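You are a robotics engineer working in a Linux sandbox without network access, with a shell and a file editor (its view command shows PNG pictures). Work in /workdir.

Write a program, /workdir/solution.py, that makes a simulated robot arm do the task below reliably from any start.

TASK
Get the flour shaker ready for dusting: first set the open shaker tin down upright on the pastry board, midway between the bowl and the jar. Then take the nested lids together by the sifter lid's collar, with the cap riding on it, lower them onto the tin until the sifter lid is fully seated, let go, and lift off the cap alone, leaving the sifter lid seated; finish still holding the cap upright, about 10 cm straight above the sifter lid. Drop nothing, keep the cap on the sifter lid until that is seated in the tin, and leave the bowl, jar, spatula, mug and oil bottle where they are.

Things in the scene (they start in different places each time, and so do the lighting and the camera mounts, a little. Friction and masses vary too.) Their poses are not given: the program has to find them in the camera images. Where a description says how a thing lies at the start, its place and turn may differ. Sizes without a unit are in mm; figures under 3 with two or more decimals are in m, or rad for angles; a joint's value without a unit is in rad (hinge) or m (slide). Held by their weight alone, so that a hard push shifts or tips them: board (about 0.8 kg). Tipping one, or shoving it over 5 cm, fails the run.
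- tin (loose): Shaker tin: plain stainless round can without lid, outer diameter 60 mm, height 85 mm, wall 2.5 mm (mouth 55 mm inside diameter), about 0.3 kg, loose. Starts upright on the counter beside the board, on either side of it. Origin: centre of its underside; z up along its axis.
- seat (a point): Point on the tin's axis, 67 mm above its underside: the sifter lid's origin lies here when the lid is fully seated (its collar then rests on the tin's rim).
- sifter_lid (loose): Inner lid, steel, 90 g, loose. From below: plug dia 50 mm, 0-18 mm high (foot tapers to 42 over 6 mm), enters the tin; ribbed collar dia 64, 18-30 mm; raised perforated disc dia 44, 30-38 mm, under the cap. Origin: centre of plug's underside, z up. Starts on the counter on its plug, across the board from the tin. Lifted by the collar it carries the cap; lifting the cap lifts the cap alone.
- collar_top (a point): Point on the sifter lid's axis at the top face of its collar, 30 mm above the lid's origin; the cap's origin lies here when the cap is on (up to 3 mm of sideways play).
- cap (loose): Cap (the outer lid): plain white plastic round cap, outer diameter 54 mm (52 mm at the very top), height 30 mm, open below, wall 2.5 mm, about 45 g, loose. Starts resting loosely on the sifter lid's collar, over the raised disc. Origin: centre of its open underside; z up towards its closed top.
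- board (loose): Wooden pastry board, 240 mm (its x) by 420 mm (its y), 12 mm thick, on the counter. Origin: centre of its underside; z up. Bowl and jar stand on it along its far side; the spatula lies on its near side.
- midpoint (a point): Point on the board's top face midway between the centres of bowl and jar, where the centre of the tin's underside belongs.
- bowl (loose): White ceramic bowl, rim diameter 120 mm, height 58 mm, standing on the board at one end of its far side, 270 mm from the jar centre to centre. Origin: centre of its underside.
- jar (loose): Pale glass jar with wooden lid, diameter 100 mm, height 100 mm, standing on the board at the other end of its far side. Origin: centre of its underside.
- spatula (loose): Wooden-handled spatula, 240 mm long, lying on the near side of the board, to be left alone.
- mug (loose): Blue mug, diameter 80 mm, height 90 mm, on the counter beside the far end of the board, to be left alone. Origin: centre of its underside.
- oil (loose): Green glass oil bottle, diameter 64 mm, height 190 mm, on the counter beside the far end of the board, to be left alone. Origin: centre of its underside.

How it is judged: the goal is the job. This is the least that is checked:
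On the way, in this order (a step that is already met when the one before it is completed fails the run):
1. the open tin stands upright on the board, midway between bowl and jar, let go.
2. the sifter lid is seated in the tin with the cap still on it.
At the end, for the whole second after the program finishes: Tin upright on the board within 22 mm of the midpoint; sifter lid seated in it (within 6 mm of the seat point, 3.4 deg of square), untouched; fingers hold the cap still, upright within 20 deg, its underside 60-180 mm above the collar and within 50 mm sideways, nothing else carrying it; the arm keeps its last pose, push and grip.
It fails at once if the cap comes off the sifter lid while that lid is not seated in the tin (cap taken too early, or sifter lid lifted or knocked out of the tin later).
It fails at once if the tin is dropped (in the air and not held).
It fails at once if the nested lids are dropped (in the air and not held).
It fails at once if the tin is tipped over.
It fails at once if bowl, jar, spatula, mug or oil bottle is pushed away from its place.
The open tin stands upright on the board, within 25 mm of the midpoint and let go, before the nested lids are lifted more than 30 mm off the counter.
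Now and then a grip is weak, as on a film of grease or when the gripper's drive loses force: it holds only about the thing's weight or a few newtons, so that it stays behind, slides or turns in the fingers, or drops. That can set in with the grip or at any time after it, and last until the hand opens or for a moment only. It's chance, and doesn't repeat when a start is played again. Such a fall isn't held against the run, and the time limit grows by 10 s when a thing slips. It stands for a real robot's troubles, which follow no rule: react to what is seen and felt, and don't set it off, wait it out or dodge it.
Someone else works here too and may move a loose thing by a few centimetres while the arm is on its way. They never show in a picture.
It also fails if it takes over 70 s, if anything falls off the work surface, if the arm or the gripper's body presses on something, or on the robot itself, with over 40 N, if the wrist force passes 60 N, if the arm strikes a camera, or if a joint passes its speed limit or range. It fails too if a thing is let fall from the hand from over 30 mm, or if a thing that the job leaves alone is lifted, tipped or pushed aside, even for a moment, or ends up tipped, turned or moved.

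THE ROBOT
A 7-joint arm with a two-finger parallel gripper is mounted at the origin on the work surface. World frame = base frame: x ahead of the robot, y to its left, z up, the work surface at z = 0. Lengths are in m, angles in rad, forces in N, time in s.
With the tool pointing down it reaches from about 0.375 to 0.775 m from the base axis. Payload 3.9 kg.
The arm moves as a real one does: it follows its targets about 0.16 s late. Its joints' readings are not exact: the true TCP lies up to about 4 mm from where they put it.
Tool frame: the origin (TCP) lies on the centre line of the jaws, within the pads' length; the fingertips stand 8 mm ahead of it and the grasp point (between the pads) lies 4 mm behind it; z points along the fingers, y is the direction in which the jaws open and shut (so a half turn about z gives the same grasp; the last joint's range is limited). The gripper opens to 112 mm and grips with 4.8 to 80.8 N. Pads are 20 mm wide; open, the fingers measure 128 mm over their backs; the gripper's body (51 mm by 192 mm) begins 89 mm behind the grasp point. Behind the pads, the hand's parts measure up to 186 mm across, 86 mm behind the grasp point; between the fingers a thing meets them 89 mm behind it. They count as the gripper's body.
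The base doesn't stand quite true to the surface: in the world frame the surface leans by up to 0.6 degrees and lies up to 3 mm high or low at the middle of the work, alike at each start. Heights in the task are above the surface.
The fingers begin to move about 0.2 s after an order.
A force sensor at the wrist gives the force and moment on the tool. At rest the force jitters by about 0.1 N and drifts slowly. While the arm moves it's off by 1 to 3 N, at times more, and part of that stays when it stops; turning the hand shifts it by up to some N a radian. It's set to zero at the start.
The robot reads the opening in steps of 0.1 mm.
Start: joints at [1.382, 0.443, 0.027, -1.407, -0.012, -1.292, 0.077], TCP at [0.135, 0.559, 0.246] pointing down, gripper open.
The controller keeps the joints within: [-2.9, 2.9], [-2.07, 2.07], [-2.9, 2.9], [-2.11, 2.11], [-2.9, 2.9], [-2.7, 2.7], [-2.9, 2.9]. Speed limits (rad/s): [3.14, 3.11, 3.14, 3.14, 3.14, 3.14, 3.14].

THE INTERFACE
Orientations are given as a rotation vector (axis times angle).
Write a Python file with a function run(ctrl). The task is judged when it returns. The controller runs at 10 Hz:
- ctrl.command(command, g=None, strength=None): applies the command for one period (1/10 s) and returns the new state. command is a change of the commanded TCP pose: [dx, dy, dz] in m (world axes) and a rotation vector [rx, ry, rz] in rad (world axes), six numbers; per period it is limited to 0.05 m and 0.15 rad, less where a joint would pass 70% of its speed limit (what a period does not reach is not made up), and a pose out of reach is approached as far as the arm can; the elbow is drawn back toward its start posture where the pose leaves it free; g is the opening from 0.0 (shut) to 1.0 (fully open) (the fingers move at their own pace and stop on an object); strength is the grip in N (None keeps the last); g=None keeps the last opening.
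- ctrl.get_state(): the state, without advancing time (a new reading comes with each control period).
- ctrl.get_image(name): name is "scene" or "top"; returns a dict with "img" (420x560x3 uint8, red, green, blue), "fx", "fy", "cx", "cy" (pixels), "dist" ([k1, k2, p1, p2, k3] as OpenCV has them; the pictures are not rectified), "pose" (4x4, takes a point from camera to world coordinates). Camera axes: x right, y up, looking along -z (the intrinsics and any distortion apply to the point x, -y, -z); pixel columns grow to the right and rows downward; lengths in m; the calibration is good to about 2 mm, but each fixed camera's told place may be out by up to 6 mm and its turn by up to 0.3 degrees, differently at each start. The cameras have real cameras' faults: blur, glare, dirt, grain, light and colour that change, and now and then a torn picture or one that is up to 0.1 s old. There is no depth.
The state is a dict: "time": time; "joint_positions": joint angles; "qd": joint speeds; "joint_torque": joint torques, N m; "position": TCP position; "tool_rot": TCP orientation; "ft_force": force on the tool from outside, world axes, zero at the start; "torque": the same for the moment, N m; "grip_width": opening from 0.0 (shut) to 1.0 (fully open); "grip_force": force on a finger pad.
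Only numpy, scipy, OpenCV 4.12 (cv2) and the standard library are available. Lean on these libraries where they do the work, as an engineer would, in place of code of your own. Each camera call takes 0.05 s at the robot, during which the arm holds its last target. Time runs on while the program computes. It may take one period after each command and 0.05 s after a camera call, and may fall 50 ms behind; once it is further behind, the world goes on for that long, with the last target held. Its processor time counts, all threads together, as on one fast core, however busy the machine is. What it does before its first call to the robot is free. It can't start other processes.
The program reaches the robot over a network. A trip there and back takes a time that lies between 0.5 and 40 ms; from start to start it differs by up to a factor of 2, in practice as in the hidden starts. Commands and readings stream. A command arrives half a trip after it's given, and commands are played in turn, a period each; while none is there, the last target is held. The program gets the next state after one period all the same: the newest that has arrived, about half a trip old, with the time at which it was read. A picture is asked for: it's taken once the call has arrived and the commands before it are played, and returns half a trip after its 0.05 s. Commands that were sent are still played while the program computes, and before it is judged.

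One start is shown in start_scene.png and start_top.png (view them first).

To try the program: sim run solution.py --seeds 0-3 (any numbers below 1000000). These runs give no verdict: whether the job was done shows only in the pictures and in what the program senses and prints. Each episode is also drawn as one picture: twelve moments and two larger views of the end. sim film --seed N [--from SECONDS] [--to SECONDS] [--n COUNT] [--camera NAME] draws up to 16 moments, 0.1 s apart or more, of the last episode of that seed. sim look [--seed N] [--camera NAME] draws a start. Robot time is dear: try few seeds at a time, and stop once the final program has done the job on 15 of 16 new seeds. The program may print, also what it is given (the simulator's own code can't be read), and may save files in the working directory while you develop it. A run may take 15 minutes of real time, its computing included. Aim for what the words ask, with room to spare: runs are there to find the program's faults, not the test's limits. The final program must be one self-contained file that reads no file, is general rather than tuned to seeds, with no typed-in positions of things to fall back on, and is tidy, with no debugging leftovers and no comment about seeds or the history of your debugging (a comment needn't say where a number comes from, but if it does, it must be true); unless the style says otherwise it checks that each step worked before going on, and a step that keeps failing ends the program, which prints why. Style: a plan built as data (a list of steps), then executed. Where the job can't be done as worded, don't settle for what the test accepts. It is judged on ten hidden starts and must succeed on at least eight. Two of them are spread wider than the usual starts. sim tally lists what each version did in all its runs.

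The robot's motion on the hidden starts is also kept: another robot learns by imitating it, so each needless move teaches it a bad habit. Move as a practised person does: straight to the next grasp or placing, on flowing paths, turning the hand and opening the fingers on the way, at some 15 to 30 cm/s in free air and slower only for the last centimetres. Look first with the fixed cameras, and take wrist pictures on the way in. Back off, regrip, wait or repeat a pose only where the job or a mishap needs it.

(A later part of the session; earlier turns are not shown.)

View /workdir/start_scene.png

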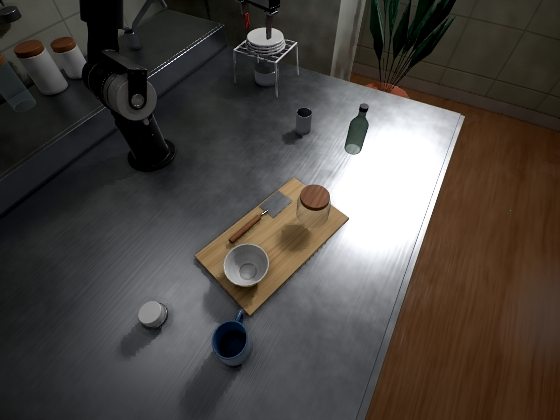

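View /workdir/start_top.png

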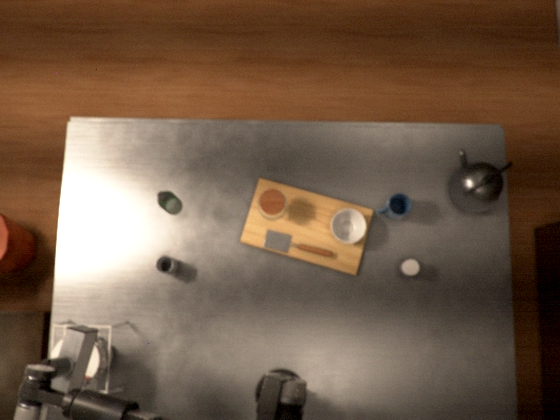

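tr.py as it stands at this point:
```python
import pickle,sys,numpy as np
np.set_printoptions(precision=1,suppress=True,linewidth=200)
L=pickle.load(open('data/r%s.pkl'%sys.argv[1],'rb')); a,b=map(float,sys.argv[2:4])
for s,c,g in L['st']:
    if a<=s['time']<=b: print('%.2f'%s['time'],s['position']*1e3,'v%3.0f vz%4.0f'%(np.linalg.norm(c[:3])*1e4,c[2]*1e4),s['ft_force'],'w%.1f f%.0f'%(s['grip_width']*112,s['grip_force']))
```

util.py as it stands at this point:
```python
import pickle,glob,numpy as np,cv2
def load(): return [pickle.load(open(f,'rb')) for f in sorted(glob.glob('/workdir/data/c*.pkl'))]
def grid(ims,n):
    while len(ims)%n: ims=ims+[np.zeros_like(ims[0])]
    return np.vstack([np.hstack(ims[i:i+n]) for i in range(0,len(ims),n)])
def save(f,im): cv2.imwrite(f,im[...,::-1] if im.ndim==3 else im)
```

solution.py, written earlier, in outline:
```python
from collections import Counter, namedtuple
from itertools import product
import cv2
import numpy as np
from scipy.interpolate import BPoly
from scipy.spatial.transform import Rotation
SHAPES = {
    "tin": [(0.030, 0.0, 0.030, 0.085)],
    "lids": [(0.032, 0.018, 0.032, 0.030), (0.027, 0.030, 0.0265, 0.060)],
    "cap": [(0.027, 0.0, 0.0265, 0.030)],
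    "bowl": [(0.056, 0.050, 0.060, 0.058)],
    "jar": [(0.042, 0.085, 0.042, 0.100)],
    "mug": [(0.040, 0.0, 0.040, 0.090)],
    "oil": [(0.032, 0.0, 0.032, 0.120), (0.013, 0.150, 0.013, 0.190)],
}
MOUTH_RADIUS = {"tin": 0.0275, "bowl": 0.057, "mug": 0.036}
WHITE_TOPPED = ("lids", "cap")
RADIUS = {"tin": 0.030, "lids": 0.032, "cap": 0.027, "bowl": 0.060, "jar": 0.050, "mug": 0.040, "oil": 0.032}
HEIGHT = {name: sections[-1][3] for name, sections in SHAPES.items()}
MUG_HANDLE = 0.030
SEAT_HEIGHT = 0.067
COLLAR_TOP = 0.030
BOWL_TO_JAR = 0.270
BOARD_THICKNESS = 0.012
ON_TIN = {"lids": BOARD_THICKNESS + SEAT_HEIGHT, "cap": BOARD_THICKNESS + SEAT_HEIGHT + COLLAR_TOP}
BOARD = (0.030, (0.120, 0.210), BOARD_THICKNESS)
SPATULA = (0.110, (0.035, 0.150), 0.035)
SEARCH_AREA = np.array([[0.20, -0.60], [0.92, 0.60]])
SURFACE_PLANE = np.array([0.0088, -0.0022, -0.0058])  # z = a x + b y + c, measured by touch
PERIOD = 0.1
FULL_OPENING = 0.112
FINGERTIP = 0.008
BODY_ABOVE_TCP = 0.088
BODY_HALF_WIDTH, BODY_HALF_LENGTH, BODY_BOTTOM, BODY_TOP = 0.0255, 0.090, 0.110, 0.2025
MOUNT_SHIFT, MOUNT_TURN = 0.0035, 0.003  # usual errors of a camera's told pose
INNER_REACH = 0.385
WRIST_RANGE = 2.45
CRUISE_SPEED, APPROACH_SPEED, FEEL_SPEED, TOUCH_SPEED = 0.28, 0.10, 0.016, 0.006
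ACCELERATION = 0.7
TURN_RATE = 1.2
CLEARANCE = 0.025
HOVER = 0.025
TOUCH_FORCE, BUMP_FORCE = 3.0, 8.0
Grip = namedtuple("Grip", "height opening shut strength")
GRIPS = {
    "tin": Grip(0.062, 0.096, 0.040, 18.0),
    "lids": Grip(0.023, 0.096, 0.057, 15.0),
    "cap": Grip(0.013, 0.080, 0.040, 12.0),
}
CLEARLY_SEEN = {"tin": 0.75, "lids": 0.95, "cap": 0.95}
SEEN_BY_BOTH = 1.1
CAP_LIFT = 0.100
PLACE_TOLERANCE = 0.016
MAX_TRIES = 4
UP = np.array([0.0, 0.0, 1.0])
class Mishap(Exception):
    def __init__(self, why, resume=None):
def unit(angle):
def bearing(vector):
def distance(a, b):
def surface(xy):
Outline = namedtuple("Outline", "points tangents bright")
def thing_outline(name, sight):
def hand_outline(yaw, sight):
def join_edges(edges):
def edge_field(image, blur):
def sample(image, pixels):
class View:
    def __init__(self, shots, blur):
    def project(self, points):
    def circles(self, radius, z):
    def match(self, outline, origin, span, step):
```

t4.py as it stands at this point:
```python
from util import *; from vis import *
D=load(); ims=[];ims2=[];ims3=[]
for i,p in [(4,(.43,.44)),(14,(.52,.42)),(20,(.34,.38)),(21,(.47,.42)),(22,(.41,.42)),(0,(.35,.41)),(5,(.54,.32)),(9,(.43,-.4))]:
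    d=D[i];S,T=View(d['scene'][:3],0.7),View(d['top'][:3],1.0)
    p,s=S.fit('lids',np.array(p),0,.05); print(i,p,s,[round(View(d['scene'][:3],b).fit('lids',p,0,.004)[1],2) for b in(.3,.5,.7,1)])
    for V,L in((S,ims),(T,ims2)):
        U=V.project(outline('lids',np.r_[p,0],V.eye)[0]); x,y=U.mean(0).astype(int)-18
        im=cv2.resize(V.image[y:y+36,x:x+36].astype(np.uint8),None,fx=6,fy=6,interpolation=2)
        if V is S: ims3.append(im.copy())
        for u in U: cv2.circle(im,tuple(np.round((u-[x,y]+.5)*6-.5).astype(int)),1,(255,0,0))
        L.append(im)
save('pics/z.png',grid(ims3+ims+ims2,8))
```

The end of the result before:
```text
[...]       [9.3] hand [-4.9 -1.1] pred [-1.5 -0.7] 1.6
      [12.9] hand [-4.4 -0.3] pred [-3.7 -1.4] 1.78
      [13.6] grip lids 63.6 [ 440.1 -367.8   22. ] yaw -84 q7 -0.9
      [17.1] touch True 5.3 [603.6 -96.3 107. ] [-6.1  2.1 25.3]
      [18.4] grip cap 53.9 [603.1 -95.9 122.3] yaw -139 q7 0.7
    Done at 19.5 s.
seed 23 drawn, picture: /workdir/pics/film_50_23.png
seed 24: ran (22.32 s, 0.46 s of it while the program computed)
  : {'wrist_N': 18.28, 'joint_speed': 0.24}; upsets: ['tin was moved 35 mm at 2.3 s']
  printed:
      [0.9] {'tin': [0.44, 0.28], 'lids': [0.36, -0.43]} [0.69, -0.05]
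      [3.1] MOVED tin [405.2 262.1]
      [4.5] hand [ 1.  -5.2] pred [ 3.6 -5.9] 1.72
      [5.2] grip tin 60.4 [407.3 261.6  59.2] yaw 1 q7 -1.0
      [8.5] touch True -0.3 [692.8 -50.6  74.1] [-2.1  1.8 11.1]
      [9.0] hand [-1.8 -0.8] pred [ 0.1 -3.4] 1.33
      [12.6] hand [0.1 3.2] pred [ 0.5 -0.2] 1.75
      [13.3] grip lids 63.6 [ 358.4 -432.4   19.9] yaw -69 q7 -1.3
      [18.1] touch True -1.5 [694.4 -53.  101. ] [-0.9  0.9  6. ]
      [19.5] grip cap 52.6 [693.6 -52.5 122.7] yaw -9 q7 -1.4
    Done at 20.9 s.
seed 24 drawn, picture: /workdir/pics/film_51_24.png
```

```bash
cd /workdir; python3 tr.py 18 4.8 6; echo; python3 tr.py 18 9.0 10.1;echo; python3 tr.py 18 13.1 14.3; echo; python3 tr.py 19 6.4 7.5; echo;  python3 tr.py 19 9.8 10.8; echo; python3 tr.py 19 22.2 23.3; echo; python3 tr.py 23 13.2 17.8
```

```text






13.27 [ 439.3 -367.4   20. ] v  0 vz   0 [-0.7 -0.9 -0. ] w79.4 f0
13.37 [ 439.7 -367.7   21. ] v  0 vz   0 [-0.7 -1.4  0.1] w67.1 f0
13.47 [ 439.9 -367.7   21.7] v  0 vz   0 [-0.8 -1.3 -1.5] w63.6 f15
13.57 [ 440.1 -367.8   22. ] v  0 vz   0 [-0.5 -1.4 -1.4] w63.6 f15
13.67 [ 440.1 -367.8   22.3] v 33 vz  33 [-0.6 -1.1 -2. ] w63.6 f15
13.77 [ 440.6 -368.3   23.9] v 98 vz  98 [-0.8 -0.9 -2.6] w63.6 f15
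13.87 [ 440.5 -368.2   29.3] v164 vz 161 [ 0.7 -3.4 -1.6] w63.6 f15
13.97 [ 438.5 -366.    40.4] v229 vz 206 [ 0.  -0.2 -2.2] w63.6 f15
14.07 [ 438.2 -361.5   57.3] v269 vz 190 [-0.5 -1.4 -3.1] w63.6 f15
14.17 [ 443.1 -349.4   77.2] v271 vz 144 [-0.1 -0.8  0.3] w63.6 f15
14.27 [ 447.8 -331.6   94.9] v271 vz 116 [-1.1 -2.  -1.6] w63.6 f15
14.37 [ 454.4 -310.7  109.2] v271 vz 100 [-0.8 -2.4 -2.9] w63.6 f15
14.47 [ 462.8 -288.7  120.8] v271 vz  89 [-0.5 -2.  -4. ] w63.6 f15
14.57 [ 470.8 -264.8  129.3] v271 vz  81 [-0.9  0.9 -1.8] w63.6 f15
14.67 [ 481.4 -241.6  137.4] v271 vz  75 [-2.  -2.1  0.5] w63.6 f15
14.77 [ 494.3 -219.4  145.5] v271 vz  69 [-1.  -0.9 -4. ] w63.6 f15
14.87 [ 508.4 -197.5  153.8] v271 vz  61 [-0.2 -1.9 -0.1] w63.7 f9
14.97 [ 524.  -176.1  163.5] v271 vz  51 [-1.2 -3.3 -1.7] w63.4 f15
15.07 [ 540.5 -155.4  170.8] v265 vz  32 [-1.6 -1.1  0.1] w63.4 f15
15.17 [ 557.6 -136.2  175.7] v209 vz  -4 [-2.1 -1.1 -1.1] w63.4 f15
15.27 [ 573.8 -121.9  178.2] v141 vz -53 [-1.6 -1.3 -1.9] w63.4 f15
15.37 [ 587.9 -110.3  176.3] v105 vz -98 [-2.  -0.5 -0.4] w63.4 f15
15.54 [597.9 -99.8 164.9] v 99 vz -99 [-1.4 -0.2 -0.9] w63.4 f15
15.64 [602.5 -97.7 158.3] v 99 vz -99 [-1.7 -1.4 -1.7] w63.4 f15
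15.74 [605.5 -94.7 149.2] v 97 vz -97 [-2.1 -0.6  0. ] w63.4 f15
15.84 [604.7 -93.4 137.8] v 50 vz -50 [-1.2 -0.6 -0.7] w63.4 f15
15.94 [603.8 -94.1 128.9] v 16 vz -16 [-1.6 -0.4 -1.5] w63.4 f15
16.04 [603.4 -95.  124.1] v 16 vz -16 [-1.3 -1.3 -2. ] w63.4 f15
16.14 [603.2 -95.4 121.7] v 16 vz -16 [-1.4 -0.7 -0.6] w63.4 f15
16.24 [603.2 -95.6 119.7] v 16 vz -16 [-1.8 -0.5 -0.9] w63.4 f15
16.34 [603.2 -95.9 117.9] v 16 vz -16 [-1.5 -0.5 -1.6] w63.4 f15
16.44 [603.1 -95.9 116.1] v 16 vz -16 [-2.1 -0.7 -1.4] w63.4 f15
16.54 [603.1 -96.  114.4] v 16 vz -16 [-1.5 -1.  -1.2] w63.4 f15
16.64 [603.1 -96.  112.8] v 16 vz -16 [-1.7 -0.2 -1.6] w63.4 f15
16.74 [603.1 -96.  111.2] v 16 vz -16 [-1.4 -0.9 -1.4] w63.4 f15
16.84 [603.1 -96.  109.7] v 16 vz -16 [-1.4 -0.3 -1.3] w63.4 f15
16.94 [603.2 -96.  108.3] v 16 vz -16 [-2.3 -0.6 -1.2] w63.4 f15
17.04 [603.4 -96.  107.2] v 16 vz -16 [-4.   0.7 13.1] w63.4 f15
17.14 [603.6 -96.3 107. ] v 47 vz  47 [-6.1  2.1 25.3] w63.4 f15
17.24 [603.9 -96.6 106.9] v  0 vz   0 [-5.7  1.4 18. ] w63.4 f15
17.34 [604.  -96.6 106.9] v  0 vz   0 [-4.7  0.8 15.3] w63.4 f15
17.44 [603.3 -96.4 106. ] v  0 vz   0 [-1.4 -1.3 -0. ] w68.5 f0
17.54 [602.7 -96.2 105.2] v  0 vz   0 [-1.5 -1.1 -0.2] w77.9 f0
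17.64 [602.9 -96.2 106.3] v 30 vz  30 [-1.2 -1.   0.2] w79.7 f0
17.74 [603.8 -96.2 108.7] v 75 vz  75 [-0.8 -1.8 -0.5] w80.0 f0
Traceback (most recent call last):
  File "/workdir/tr.py", line 3, in <module>
    L=pickle.load(open('data/r%s.pkl'%sys.argv[1],'rb')); a,b=map(float,sys.argv[2:4])
ModuleNotFoundError: No module named 'program'
Traceback (most recent call last):
  File "/workdir/tr.py", line 3, in <module>
    L=pickle.load(open('data/r%s.pkl'%sys.argv[1],'rb')); a,b=map(float,sys.argv[2:4])
ModuleNotFoundError: No module named 'program'
Traceback (most recent call last):
  File "/workdir/tr.py", line 3, in <module>
    L=pickle.load(open('data/r%s.pkl'%sys.argv[1],'rb')); a,b=map(float,sys.argv[2:4])
ModuleNotFoundError: No module named 'program'
Traceback (most recent call last):
  File "/workdir/tr.py", line 3, in <module>
    L=pickle.load(open('data/r%s.pkl'%sys.argv[1],'rb')); a,b=map(float,sys.argv[2:4])
ModuleNotFoundError: No module named 'program'
Traceback (most recent call last):
  File "/workdir/tr.py", line 3, in <module>
    L=pickle.load(open('data/r%s.pkl'%sys.argv[1],'rb')); a,b=map(float,sys.argv[2:4])
ModuleNotFoundError: No module named 'program'
Traceback (most recent call last):
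  File "/workdir/tr.py", line 3, in <module>
    L=pickle.load(open('data/r%s.pkl'%sys.argv[1],'rb')); a,b=map(float,sys.argv[2:4])
ModuleNotFoundError: No module named 'program'
```

```bash
cd /workdir; sed -i '1a import types,collections; m=types.ModuleType("program"); m.Sighting=collections.namedtuple("Sighting","xy level score"); sys.modules["program"]=m' tr.py; sed -i 's/r,s.seen.get(n)))/r,tuple(s.seen.get(n,()))))/' dev.tpl; sed -i '1a import sys,types,collections; m=types.ModuleType("program"); m.Sighting=collections.namedtuple("Sighting","xy level score"); sys.modules["program"]=m' util.py
python3 tr.py 18 5 6; echo; python3 tr.py 18 9.2 10.1;echo; python3 tr.py 18 13.3 14.2; echo; python3 tr.py 19 6.6 7.5; echo;  python3 tr.py 19 10 10.8; echo; python3 tr.py 19 22.3 23.2; sim film --seed 19 --from 6.6 --to 8.1 --n 12
```

```text
5.03 [562.7 420.2  60.1] v  0 vz   0 [-0.4 -0.3 -0.6] w69.1 f0
5.13 [561.9 421.3  60. ] v  0 vz   0 [-0.3 -1.3  0.3] w59.3 f18
5.23 [561.5 421.9  60. ] v  0 vz   0 [ 0.3 -1.   0.1] w59.3 f18
5.33 [561.3 422.3  60. ] v 37 vz  37 [-0.7 -0.9  0.4] w58.3 f18
5.43 [561.  422.8  60. ] v 99 vz  99 [ 0.1 -0.9  0.7] w58.3 f18
5.53 [559.3 422.1  61.9] v168 vz 167 [ 0.4  0.5 -2.6] w58.3 f18
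5.63 [556.8 420.6  72.1] v235 vz 226 [-1.   0.1 -3.7] w58.3 f18
5.73 [555.9 419.5  91.5] v263 vz 217 [ 3.7 -1.4 -1.1] w55.2 f0
5.83 [553.8 416.8 116.1] v273 vz 157 [0.  1.8 1. ] w41.9 f0
5.93 [546.1 407.4 136.8] v274 vz  99 [-0.5  1.4  1.3] w40.3 f0

9.22 [553.4 422.9  60.3] v  0 vz   0 [ 0.  -0.3  0.1] w69.1 f0
9.32 [553.5 422.9  60.3] v  0 vz   0 [-0.  -1.1  1.5] w58.5 f18
9.43 [553.5 423.   60.3] v  0 vz   0 [-0.2 -0.2  1.5] w58.5 f18
9.53 [553.5 422.9  60.3] v 37 vz  37 [-1.4 -0.5  0.5] w58.3 f18
9.62 [553.6 422.9  60.3] v 98 vz  98 [ 0.  -0.4 -0.5] w58.3 f18
9.72 [551.8 421.3  61.4] v167 vz 166 [-0.5 -0.1 -2.8] w58.3 f18
9.82 [550.3 419.2  71.5] v234 vz 226 [-0.2  1.3 -3.5] w58.3 f18
9.93 [550.7 416.9  91.1] v262 vz 218 [ 2.6 -0.   0.4] w55.6 f0
10.03 [549.7 412.8 115.7] v272 vz 158 [2.1 1.2 0.6] w42.0 f0

13.30 [550.1 420.5  60.7] v  0 vz   0 [ 0.2 -0.4  0.2] w69.1 f0
13.40 [550.1 420.4  60.7] v  0 vz   0 [-0.3  0.4  0.6] w58.5 f18
13.50 [550.2 420.4  60.7] v  0 vz   0 [-0.2 -0.3  0.3] w58.5 f18
13.60 [550.2 420.4  60.7] v 36 vz  36 [-0.1 -0.5  0.4] w58.5 f18
13.70 [550.2 420.4  60.7] v 97 vz  97 [-0.3 -0.6  0.3] w58.5 f18
13.80 [548.4 418.8  61.1] v166 vz 165 [ 0.3 -0.2 -3.8] w58.5 f18
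13.90 [546.5 416.5  69.9] v232 vz 224 [ 0.5  0.8 -3.6] w58.5 f18
14.00 [546.4 415.4  89.5] v261 vz 218 [ 1.   0.1 -4.3] w58.5 f18
14.10 [544.6 412.3 114.2] v270 vz 159 [ 1.5 -1.3 -1.6] w58.5 f18
14.20 [539.2 400.7 135.4] v273 vz 100 [ 0.2 -1.2 -2.4] w58.5 f18

6.66 [ 302.6 -332.8   59.6] v  0 vz   0 [0.5 0.7 3.9] w59.9 f18
6.76 [ 302.6 -332.8   59.5] v  0 vz   0 [-0.3  2.8 12.6] w59.9 f18
6.86 [ 302.5 -332.8   59.2] v 47 vz  47 [-1.2  0.9 -0.6] w58.5 f20
6.96 [ 302.2 -332.8   59.3] v 88 vz  88 [ 1.  -0.6 -3.3] w58.3 f18
7.06 [ 300.9 -331.5   63.3] v168 vz 168 [ 0.5  0.1 -3.8] w58.3 f18
7.16 [ 301.9 -331.5   74.4] v235 vz 234 [-0.3  0.7 -2.8] w58.3 f18
7.26 [ 302.8 -331.1   92.2] v274 vz 269 [ 1.4 -1.8 -2.8] w54.1 f0
7.36 [ 304.4 -329.5  115.4] v274 vz 257 [-0.7  0.  -0.4] w41.7 f0
7.46 [ 307.5 -325.1  140.4] v496 vz-496 [0.7 0.1 3.7] w40.2 f0

10.05 [ 302.7 -329.7   59.9] v  0 vz   0 [-0.3  1.1  4. ] w58.5 f18
10.15 [ 302.7 -329.7   59.9] v  0 vz   0 [-0.8  3.1 10.7] w58.5 f18
10.25 [ 302.7 -329.9   59.8] v 47 vz  47 [ 0.8 -1.6 -0.6] w58.3 f18
10.35 [ 302.4 -330.1   59.8] v 87 vz  87 [ 1.1 -1.  -1.3] w58.3 f18
10.45 [ 300.2 -328.4   62.4] v167 vz 167 [-0.1 -0.3 -2.4] w58.3 f18
10.55 [ 300.9 -328.4   73.3] v234 vz 233 [ 0.1 -0.1 -3. ] w58.3 f18
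10.65 [ 301.8 -328.3   91.2] v273 vz 268 [-0.5 -1.5  0.5] w54.6 f0
10.75 [ 303.4 -326.6  114.1] v273 vz 257 [ 0.6  0.6 -1.6] w41.9 f0

22.34 [ 301.5 -325.1   59.6] v  0 vz   0 [ 0.4 -0.2 -0.6] w69.1 f0
22.44 [ 301.5 -325.5   59.5] v  0 vz   0 [-0.2  1.5  4.2] w58.5 f18
22.54 [ 301.5 -325.6   59.5] v  0 vz   0 [-0.7  4.4 15.8] w58.5 f18
22.64 [ 301.6 -325.7   59.5] v 47 vz  47 [-0.3  5.7 23.9] w58.5 f18
22.74 [ 301.4 -325.9   59.7] v 86 vz  86 [ 0.4  0.7 -4.8] w58.5 f18
22.84 [ 299.4 -324.4   62.6] v166 vz 166 [ 0.9 -0.1 -4.1] w58.5 f18
22.94 [ 298.7 -322.7   72.8] v232 vz 231 [ 0.4  0.4 -4.2] w58.5 f18
23.04 [ 300.  -323.1   90.6] v272 vz 267 [ 0.5 -1.4 -4. ] w58.5 f18
23.14 [ 301.4 -321.2  113.1] v272 vz 257 [ 1.3  0.7 -3.2] w58.5 f18
picture: /workdir/pics/part_0_19.png
```

View /workdir/pics/part_0_19.png

```bash
cd /workdir; cat > ends.py <<'E'
from util import *; from solution import *; import sys
from scipy.spatial.transform import Rotation
ims=[]
for sd in sys.argv[1:]:
    L=pickle.load(open(f'data/r{sd}.pkl','rb')); n,sh,s=L['im'][-1]; V=View([sh],.6); p=s['position']
    yaw=bearing(Rotation.from_rotvec(s['tool_rot']).apply([0,1,0])); o,sc=V.find_hand(p,yaw,np.zeros(2))
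    u=unit(bearing(V.eye-p)); M=np.array([u,[-u[1],u[0]]])
    c,s1=V.find('cap',p[:2]+o,p[2]-.013-surface(p[:2]),.02); t,s2=V.find('tin',p[:2]+o,.012,.012)
    SHAPES['sifter']=[(.032,.018,.032,.03),(.022,.03,.022,.038)];HEIGHT['sifter']=.038
    f,s3=V.find('sifter',p[:2]+o,.079,.012)
    print(sd,'cap',(M@(c-p[:2]-o)*1e3).round(1),round(s1,2),'tin',(M@(t-p[:2]-o)*1e3).round(1),round(s2,2),'sifter',(M@(f-p[:2]-o)*1e3).round(1),round(s3,2))
    x,y=V.project((p-[0,0,.09])[None])[0].astype(int)-[35,45]
    im=cv2.resize(np.clip(V.image[y:y+90,x:x+70]*1.2,0,255).astype(np.uint8),None,fx=4,fy=4,interpolation=2); cv2.putText(im,sd,(3,20),0,.7,(0,255,0),2); ims.append(im)
save('pics/z.png',grid(ims,6))
E
python3 ends.py 1 3 4 8 9 10 11 12 14 15 16 17 18 19 21 22 23 24
```

View /workdir/pics/z.png

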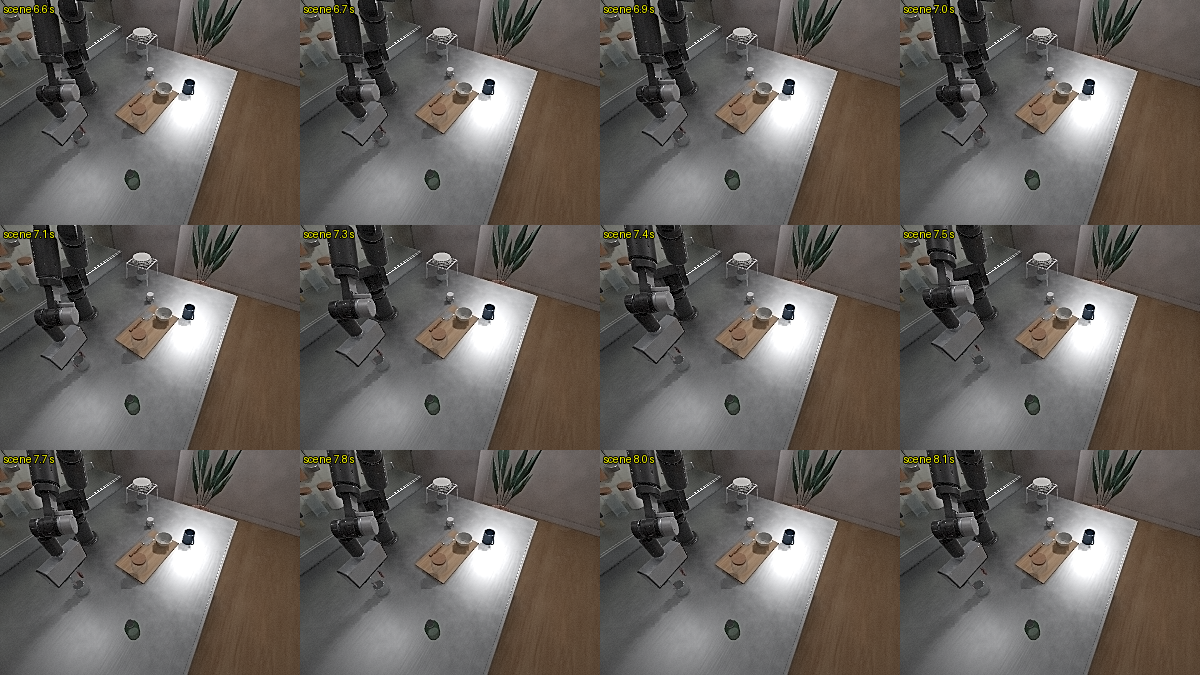

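```text
1 cap [-0.9  2.1] 1.44 tin [-15.2  -0.4] 0.92 sifter [-3.   1.2] 0.89
3 cap [-2.5  0.4] 1.45 tin [-11.4   2.3] 0.69 sifter [-4.5  1.8] 0.65
4 cap [-0.4 -1.6] 1.61 tin [-5. -1.] 0.65 sifter [ 0.7 -0.4] 0.55
8 cap [-1.4  0.7] 1.27 tin [-12.9   1.7] 0.86 sifter [-2.7  0.8] 0.73
9 cap [-1.8  2.9] 0.84 tin [-7.6  1.5] 0.66 sifter [-2.6  1.1] 0.75
10 cap [0.5 0.2] 0.93 tin [-12.9   3.5] 0.76 sifter [-1.6  3.3] 0.83
11 cap [-0.4  0.8] 1.38 tin [-11.3  -2.6] 0.71 sifter [-1.6  1.2] 0.74
12 cap [-0.3 -0.7] 1.43 tin [-14.3  -2.6] 0.72 sifter [-0.9 -0.1] 0.79
14 cap [-13.    0.7] 0.97 tin [-10.7   1.6] 0.71 sifter [-0.6  1.3] 0.83
15 cap [-2.8  0.3] 0.68 tin [-9.8  0.6] 0.73 sifter [-3.   1.2] 0.72
16 cap [-1.2  0.3] 1.35 tin [-12.2  -1.9] 0.71 sifter [-1.5  0.4] 0.66
17 cap [-0.8  1.2] 1.59 tin [-6.  1.] 0.76 sifter [-1.6  0.2] 0.62
18 cap [-2.   1.4] 1.19 tin [-12.    3.8] 0.62 sifter [-3.2  1.6] 0.85
19 cap [-1.3  0.2] 1.45 tin [-9.5 -1. ] 0.76 sifter [-1.3 -0.7] 0.62
21 cap [ 0.4 -0.2] 1.29 tin [-6.2  2.8] 0.8 sifter [-0.6  1.6] 0.8
22 cap [-1.5 -0.9] 1.71 tin [-14.5  -2.2] 0.73 sifter [-3.1 -4.2] 0.81
23 cap [-1.1  0.6] 1.36 tin [-8.2  3.3] 0.82 sifter [-4.4  4.5] 0.74
24 cap [-1.3 -0.1] 1.43 tin [-10.9  -0.6] 0.99 sifter [-5.8 -0.2] 0.95
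```

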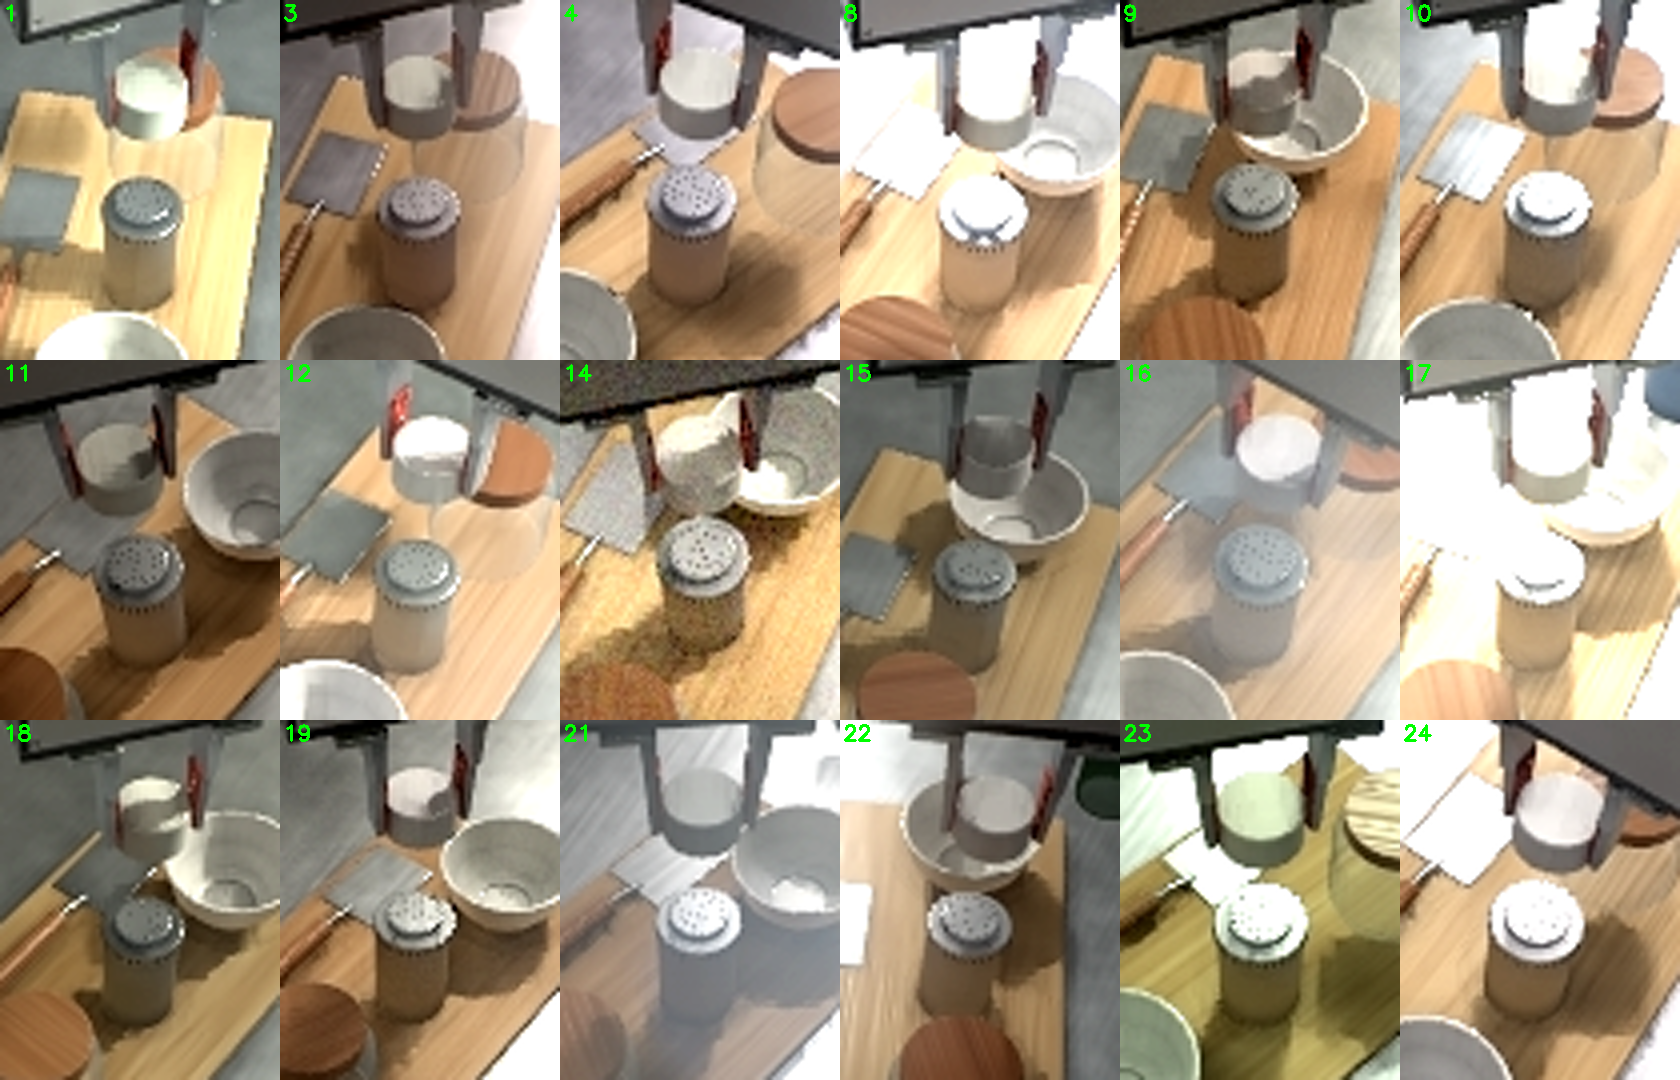

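```bash
cd /workdir; cat > t12.py <<'E'
from util import *; from solution import *
# tears
import itertools
cnt=0;tot=0
for f in sorted(glob.glob('data/r*.pkl'))+sorted(glob.glob('data/c*.pkl')):
    L=pickle.load(open(f,'rb'))
    I=[x[1]['img'] for x in L['im'] if x[0]=='scene'] if 'im' in L else [x['img'] for x in L['scene']]
    G=[cv2.cvtColor(i,7).astype(np.float32) for i in I]; M=np.median(G[:3],0)
    for k,g in enumerate(G):
        tot+=1
        sh=[]
        for y in range(0,420,60):
            hp=lambda a:(a-cv2.GaussianBlur(a,(0,0),3))[y:y+60]
            r=cv2.matchTemplate(hp(g),hp(M)[:,30:-30],cv2.TM_CCOEFF_NORMED)[0]; sh.append(int(r.argmax()-30) if r.max()>.4 else 0)
        if any(sh): print(f,k,sh)
print(tot)
class C:
    def __init__(s,d): s.d=d; s.n=-1
    def get_image(s,c): s.n+=1; return s.d[s.n][1]
for sd in [0,1,4,7,10,11,12,14,15,17,21,22,3,8,9,16,23,24]:
    L=pickle.load(open(f'data/r{sd}.pkl','rb')); w=World(C(L['im'])); w.survey()
    hs=[e[0] for e in L['ev'] if e[1]=='hand']; ims=[x for x in L['im'][6:] if x[2]['time']>hs[1]-.2]
    V=[View([x[1]],.6) for x in ims]; p=ims[0][2]['position']
    w.sight_hand(V[0],p,bearing(Rotation.from_rotvec(ims[0][2]['tool_rot']).apply([0,1,0])))
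    xy,u=V[0].find('tin',p[:2]+w.offset(p[:2]),.012,.01); out='%d rel %s %.2f |'%(sd,((xy-w.offset(xy)-p[:2])*1e3).round(1),u)
    for v in(V[1],V[3]):
        for n,(q,l,us) in(('tin',(xy,.012,u)),('bowl',w.seen['bowl']),('jar',w.seen['jar'])):
            a,s=v.find(n,q,l,.06); out+=' %s %.0f %.2f'%(n[0],distance(a,q)*1e3,s/us)
        out+=' |'
    a,s=V[-1].find('cap',xy,ON_TIN['cap'],.008); b,s2=V[1].find('lids',xy,ON_TIN['lids'],.008)
    print(out,'cap-on-tin %.2f lids-on-tin %.2f'%(s,s2),'false cap %.2f'%max(V[-1].find('cap',xy,l,.09)[1] for l in(0,.012)))
E
OMP_NUM_THREADS=1 python3 t12.py
```

```text
322
0 rel [ 1.6 -5.2] 0.39 | t 5 2.05 b 0 0.90 j 0 0.97 | t 67 1.48 b 0 0.95 j 0 0.49 | cap-on-tin 1.00 lids-on-tin 0.36 false cap 1.26
1 rel [ 1.2 -0. ] 0.88 | t 1 1.40 b 0 0.97 j 1 1.01 | t 1 1.23 b 2 0.95 j 66 0.65 | cap-on-tin 0.48 lids-on-tin 0.38 false cap 0.69
4 rel [-3.2  4. ] 0.81 | t 8 1.21 b 2 0.74 j 0 0.99 | t 1 0.94 b 1 0.94 j 0 0.56 | cap-on-tin 0.64 lids-on-tin 0.30 false cap 1.08
7 rel [-1.6 -2.4] 0.91 | t 1 0.95 b 3 0.94 j 0 1.06 | t 1 0.85 b 4 0.89 j 1 0.80 | cap-on-tin 1.16 lids-on-tin 0.33 false cap 1.23
10 rel [-0.8 -4.4] 0.88 | t 1 1.08 b 1 0.87 j 0 1.17 | t 1 0.75 b 1 0.83 j 2 0.63 | cap-on-tin 0.79 lids-on-tin 0.38 false cap 1.56
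11 rel [-1.2  1.6] 0.75 | t 1 1.28 b 0 0.98 j 1 0.94 | t 1 0.98 b 7 0.91 j 0 0.95 | cap-on-tin 0.69 lids-on-tin 0.46 false cap 1.00
12 rel [ 3.6 -2.1] 0.62 | t 4 1.47 b 1 0.92 j 0 1.07 | t 4 1.07 b 1 1.03 j 22 0.39 | cap-on-tin 0.64 lids-on-tin 0.23 false cap 0.96
14 rel [1.2 0.8] 0.46 | t 3 1.96 b 0 0.93 j 0 0.78 | t 3 1.43 b 49 0.26 j 0 0.83 | cap-on-tin 1.06 lids-on-tin 0.40 false cap 1.42
15 rel [-1.2  4. ] 0.53 | t 1 1.46 b 0 0.99 j 0 0.84 | t 1 1.16 b 4 0.47 j 0 0.81 | cap-on-tin 0.36 lids-on-tin 0.21 false cap 0.93
17 rel [ 1.6 -0.8] 0.96 | t 1 1.07 b 0 0.98 j 1 0.90 | t 2 0.84 b 62 0.45 j 0 0.97 | cap-on-tin 0.77 lids-on-tin 0.31 false cap 1.00
21 rel [1.2 5.6] 0.72 | t 8 1.24 b 0 1.01 j 0 0.92 | t 8 1.08 b 0 0.89 j 1 1.20 | cap-on-tin 0.92 lids-on-tin 0.53 false cap 1.45
22 rel [ 0.8 -1.2] 0.82 | t 1 1.03 b 2 0.99 j 1 0.84 | t 3 1.03 b 30 0.46 j 1 0.89 | cap-on-tin 0.78 lids-on-tin 0.27 false cap 1.35
3 rel [ 0.8 -3.6] 0.76 | t 1 1.26 b 4 1.02 j 1 1.03 | t 0 1.20 b 2 0.80 j 28 0.54 | cap-on-tin 0.58 lids-on-tin 0.29 false cap 1.12
8 rel [0.8 0.8] 0.66 | t 1 1.29 b 1 1.00 j 0 0.85 | t 2 1.06 b 5 0.63 j 1 0.95 | cap-on-tin 0.84 lids-on-tin 0.38 false cap 1.22
9 rel [2.  2.4] 0.82 | t 4 0.98 b 1 0.94 j 0 0.80 | t 8 0.81 b 31 0.35 j 0 0.79 | cap-on-tin 0.91 lids-on-tin 0.18 false cap 1.27
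16 rel [-0.4 -4. ] 0.66 | t 1 1.19 b 1 0.99 j 0 0.99 | t 77 1.15 b 1 0.89 j 29 0.33 | cap-on-tin 0.82 lids-on-tin 0.39 false cap 1.32
23 rel [ 0.4 -1.6] 0.77 | t 1 1.17 b 1 0.98 j 0 1.00 | t 1 0.91 b 1 0.94 j 1 0.89 | cap-on-tin 1.09 lids-on-tin 0.32 false cap 1.47
24 rel [ 1.2 -2.4] 0.90 | t 1 1.20 b 1 1.02 j 0 1.00 | t 8 0.78 b 1 0.94 j 37 0.38 | cap-on-tin 1.39 lids-on-tin 0.54 false cap 1.53
```

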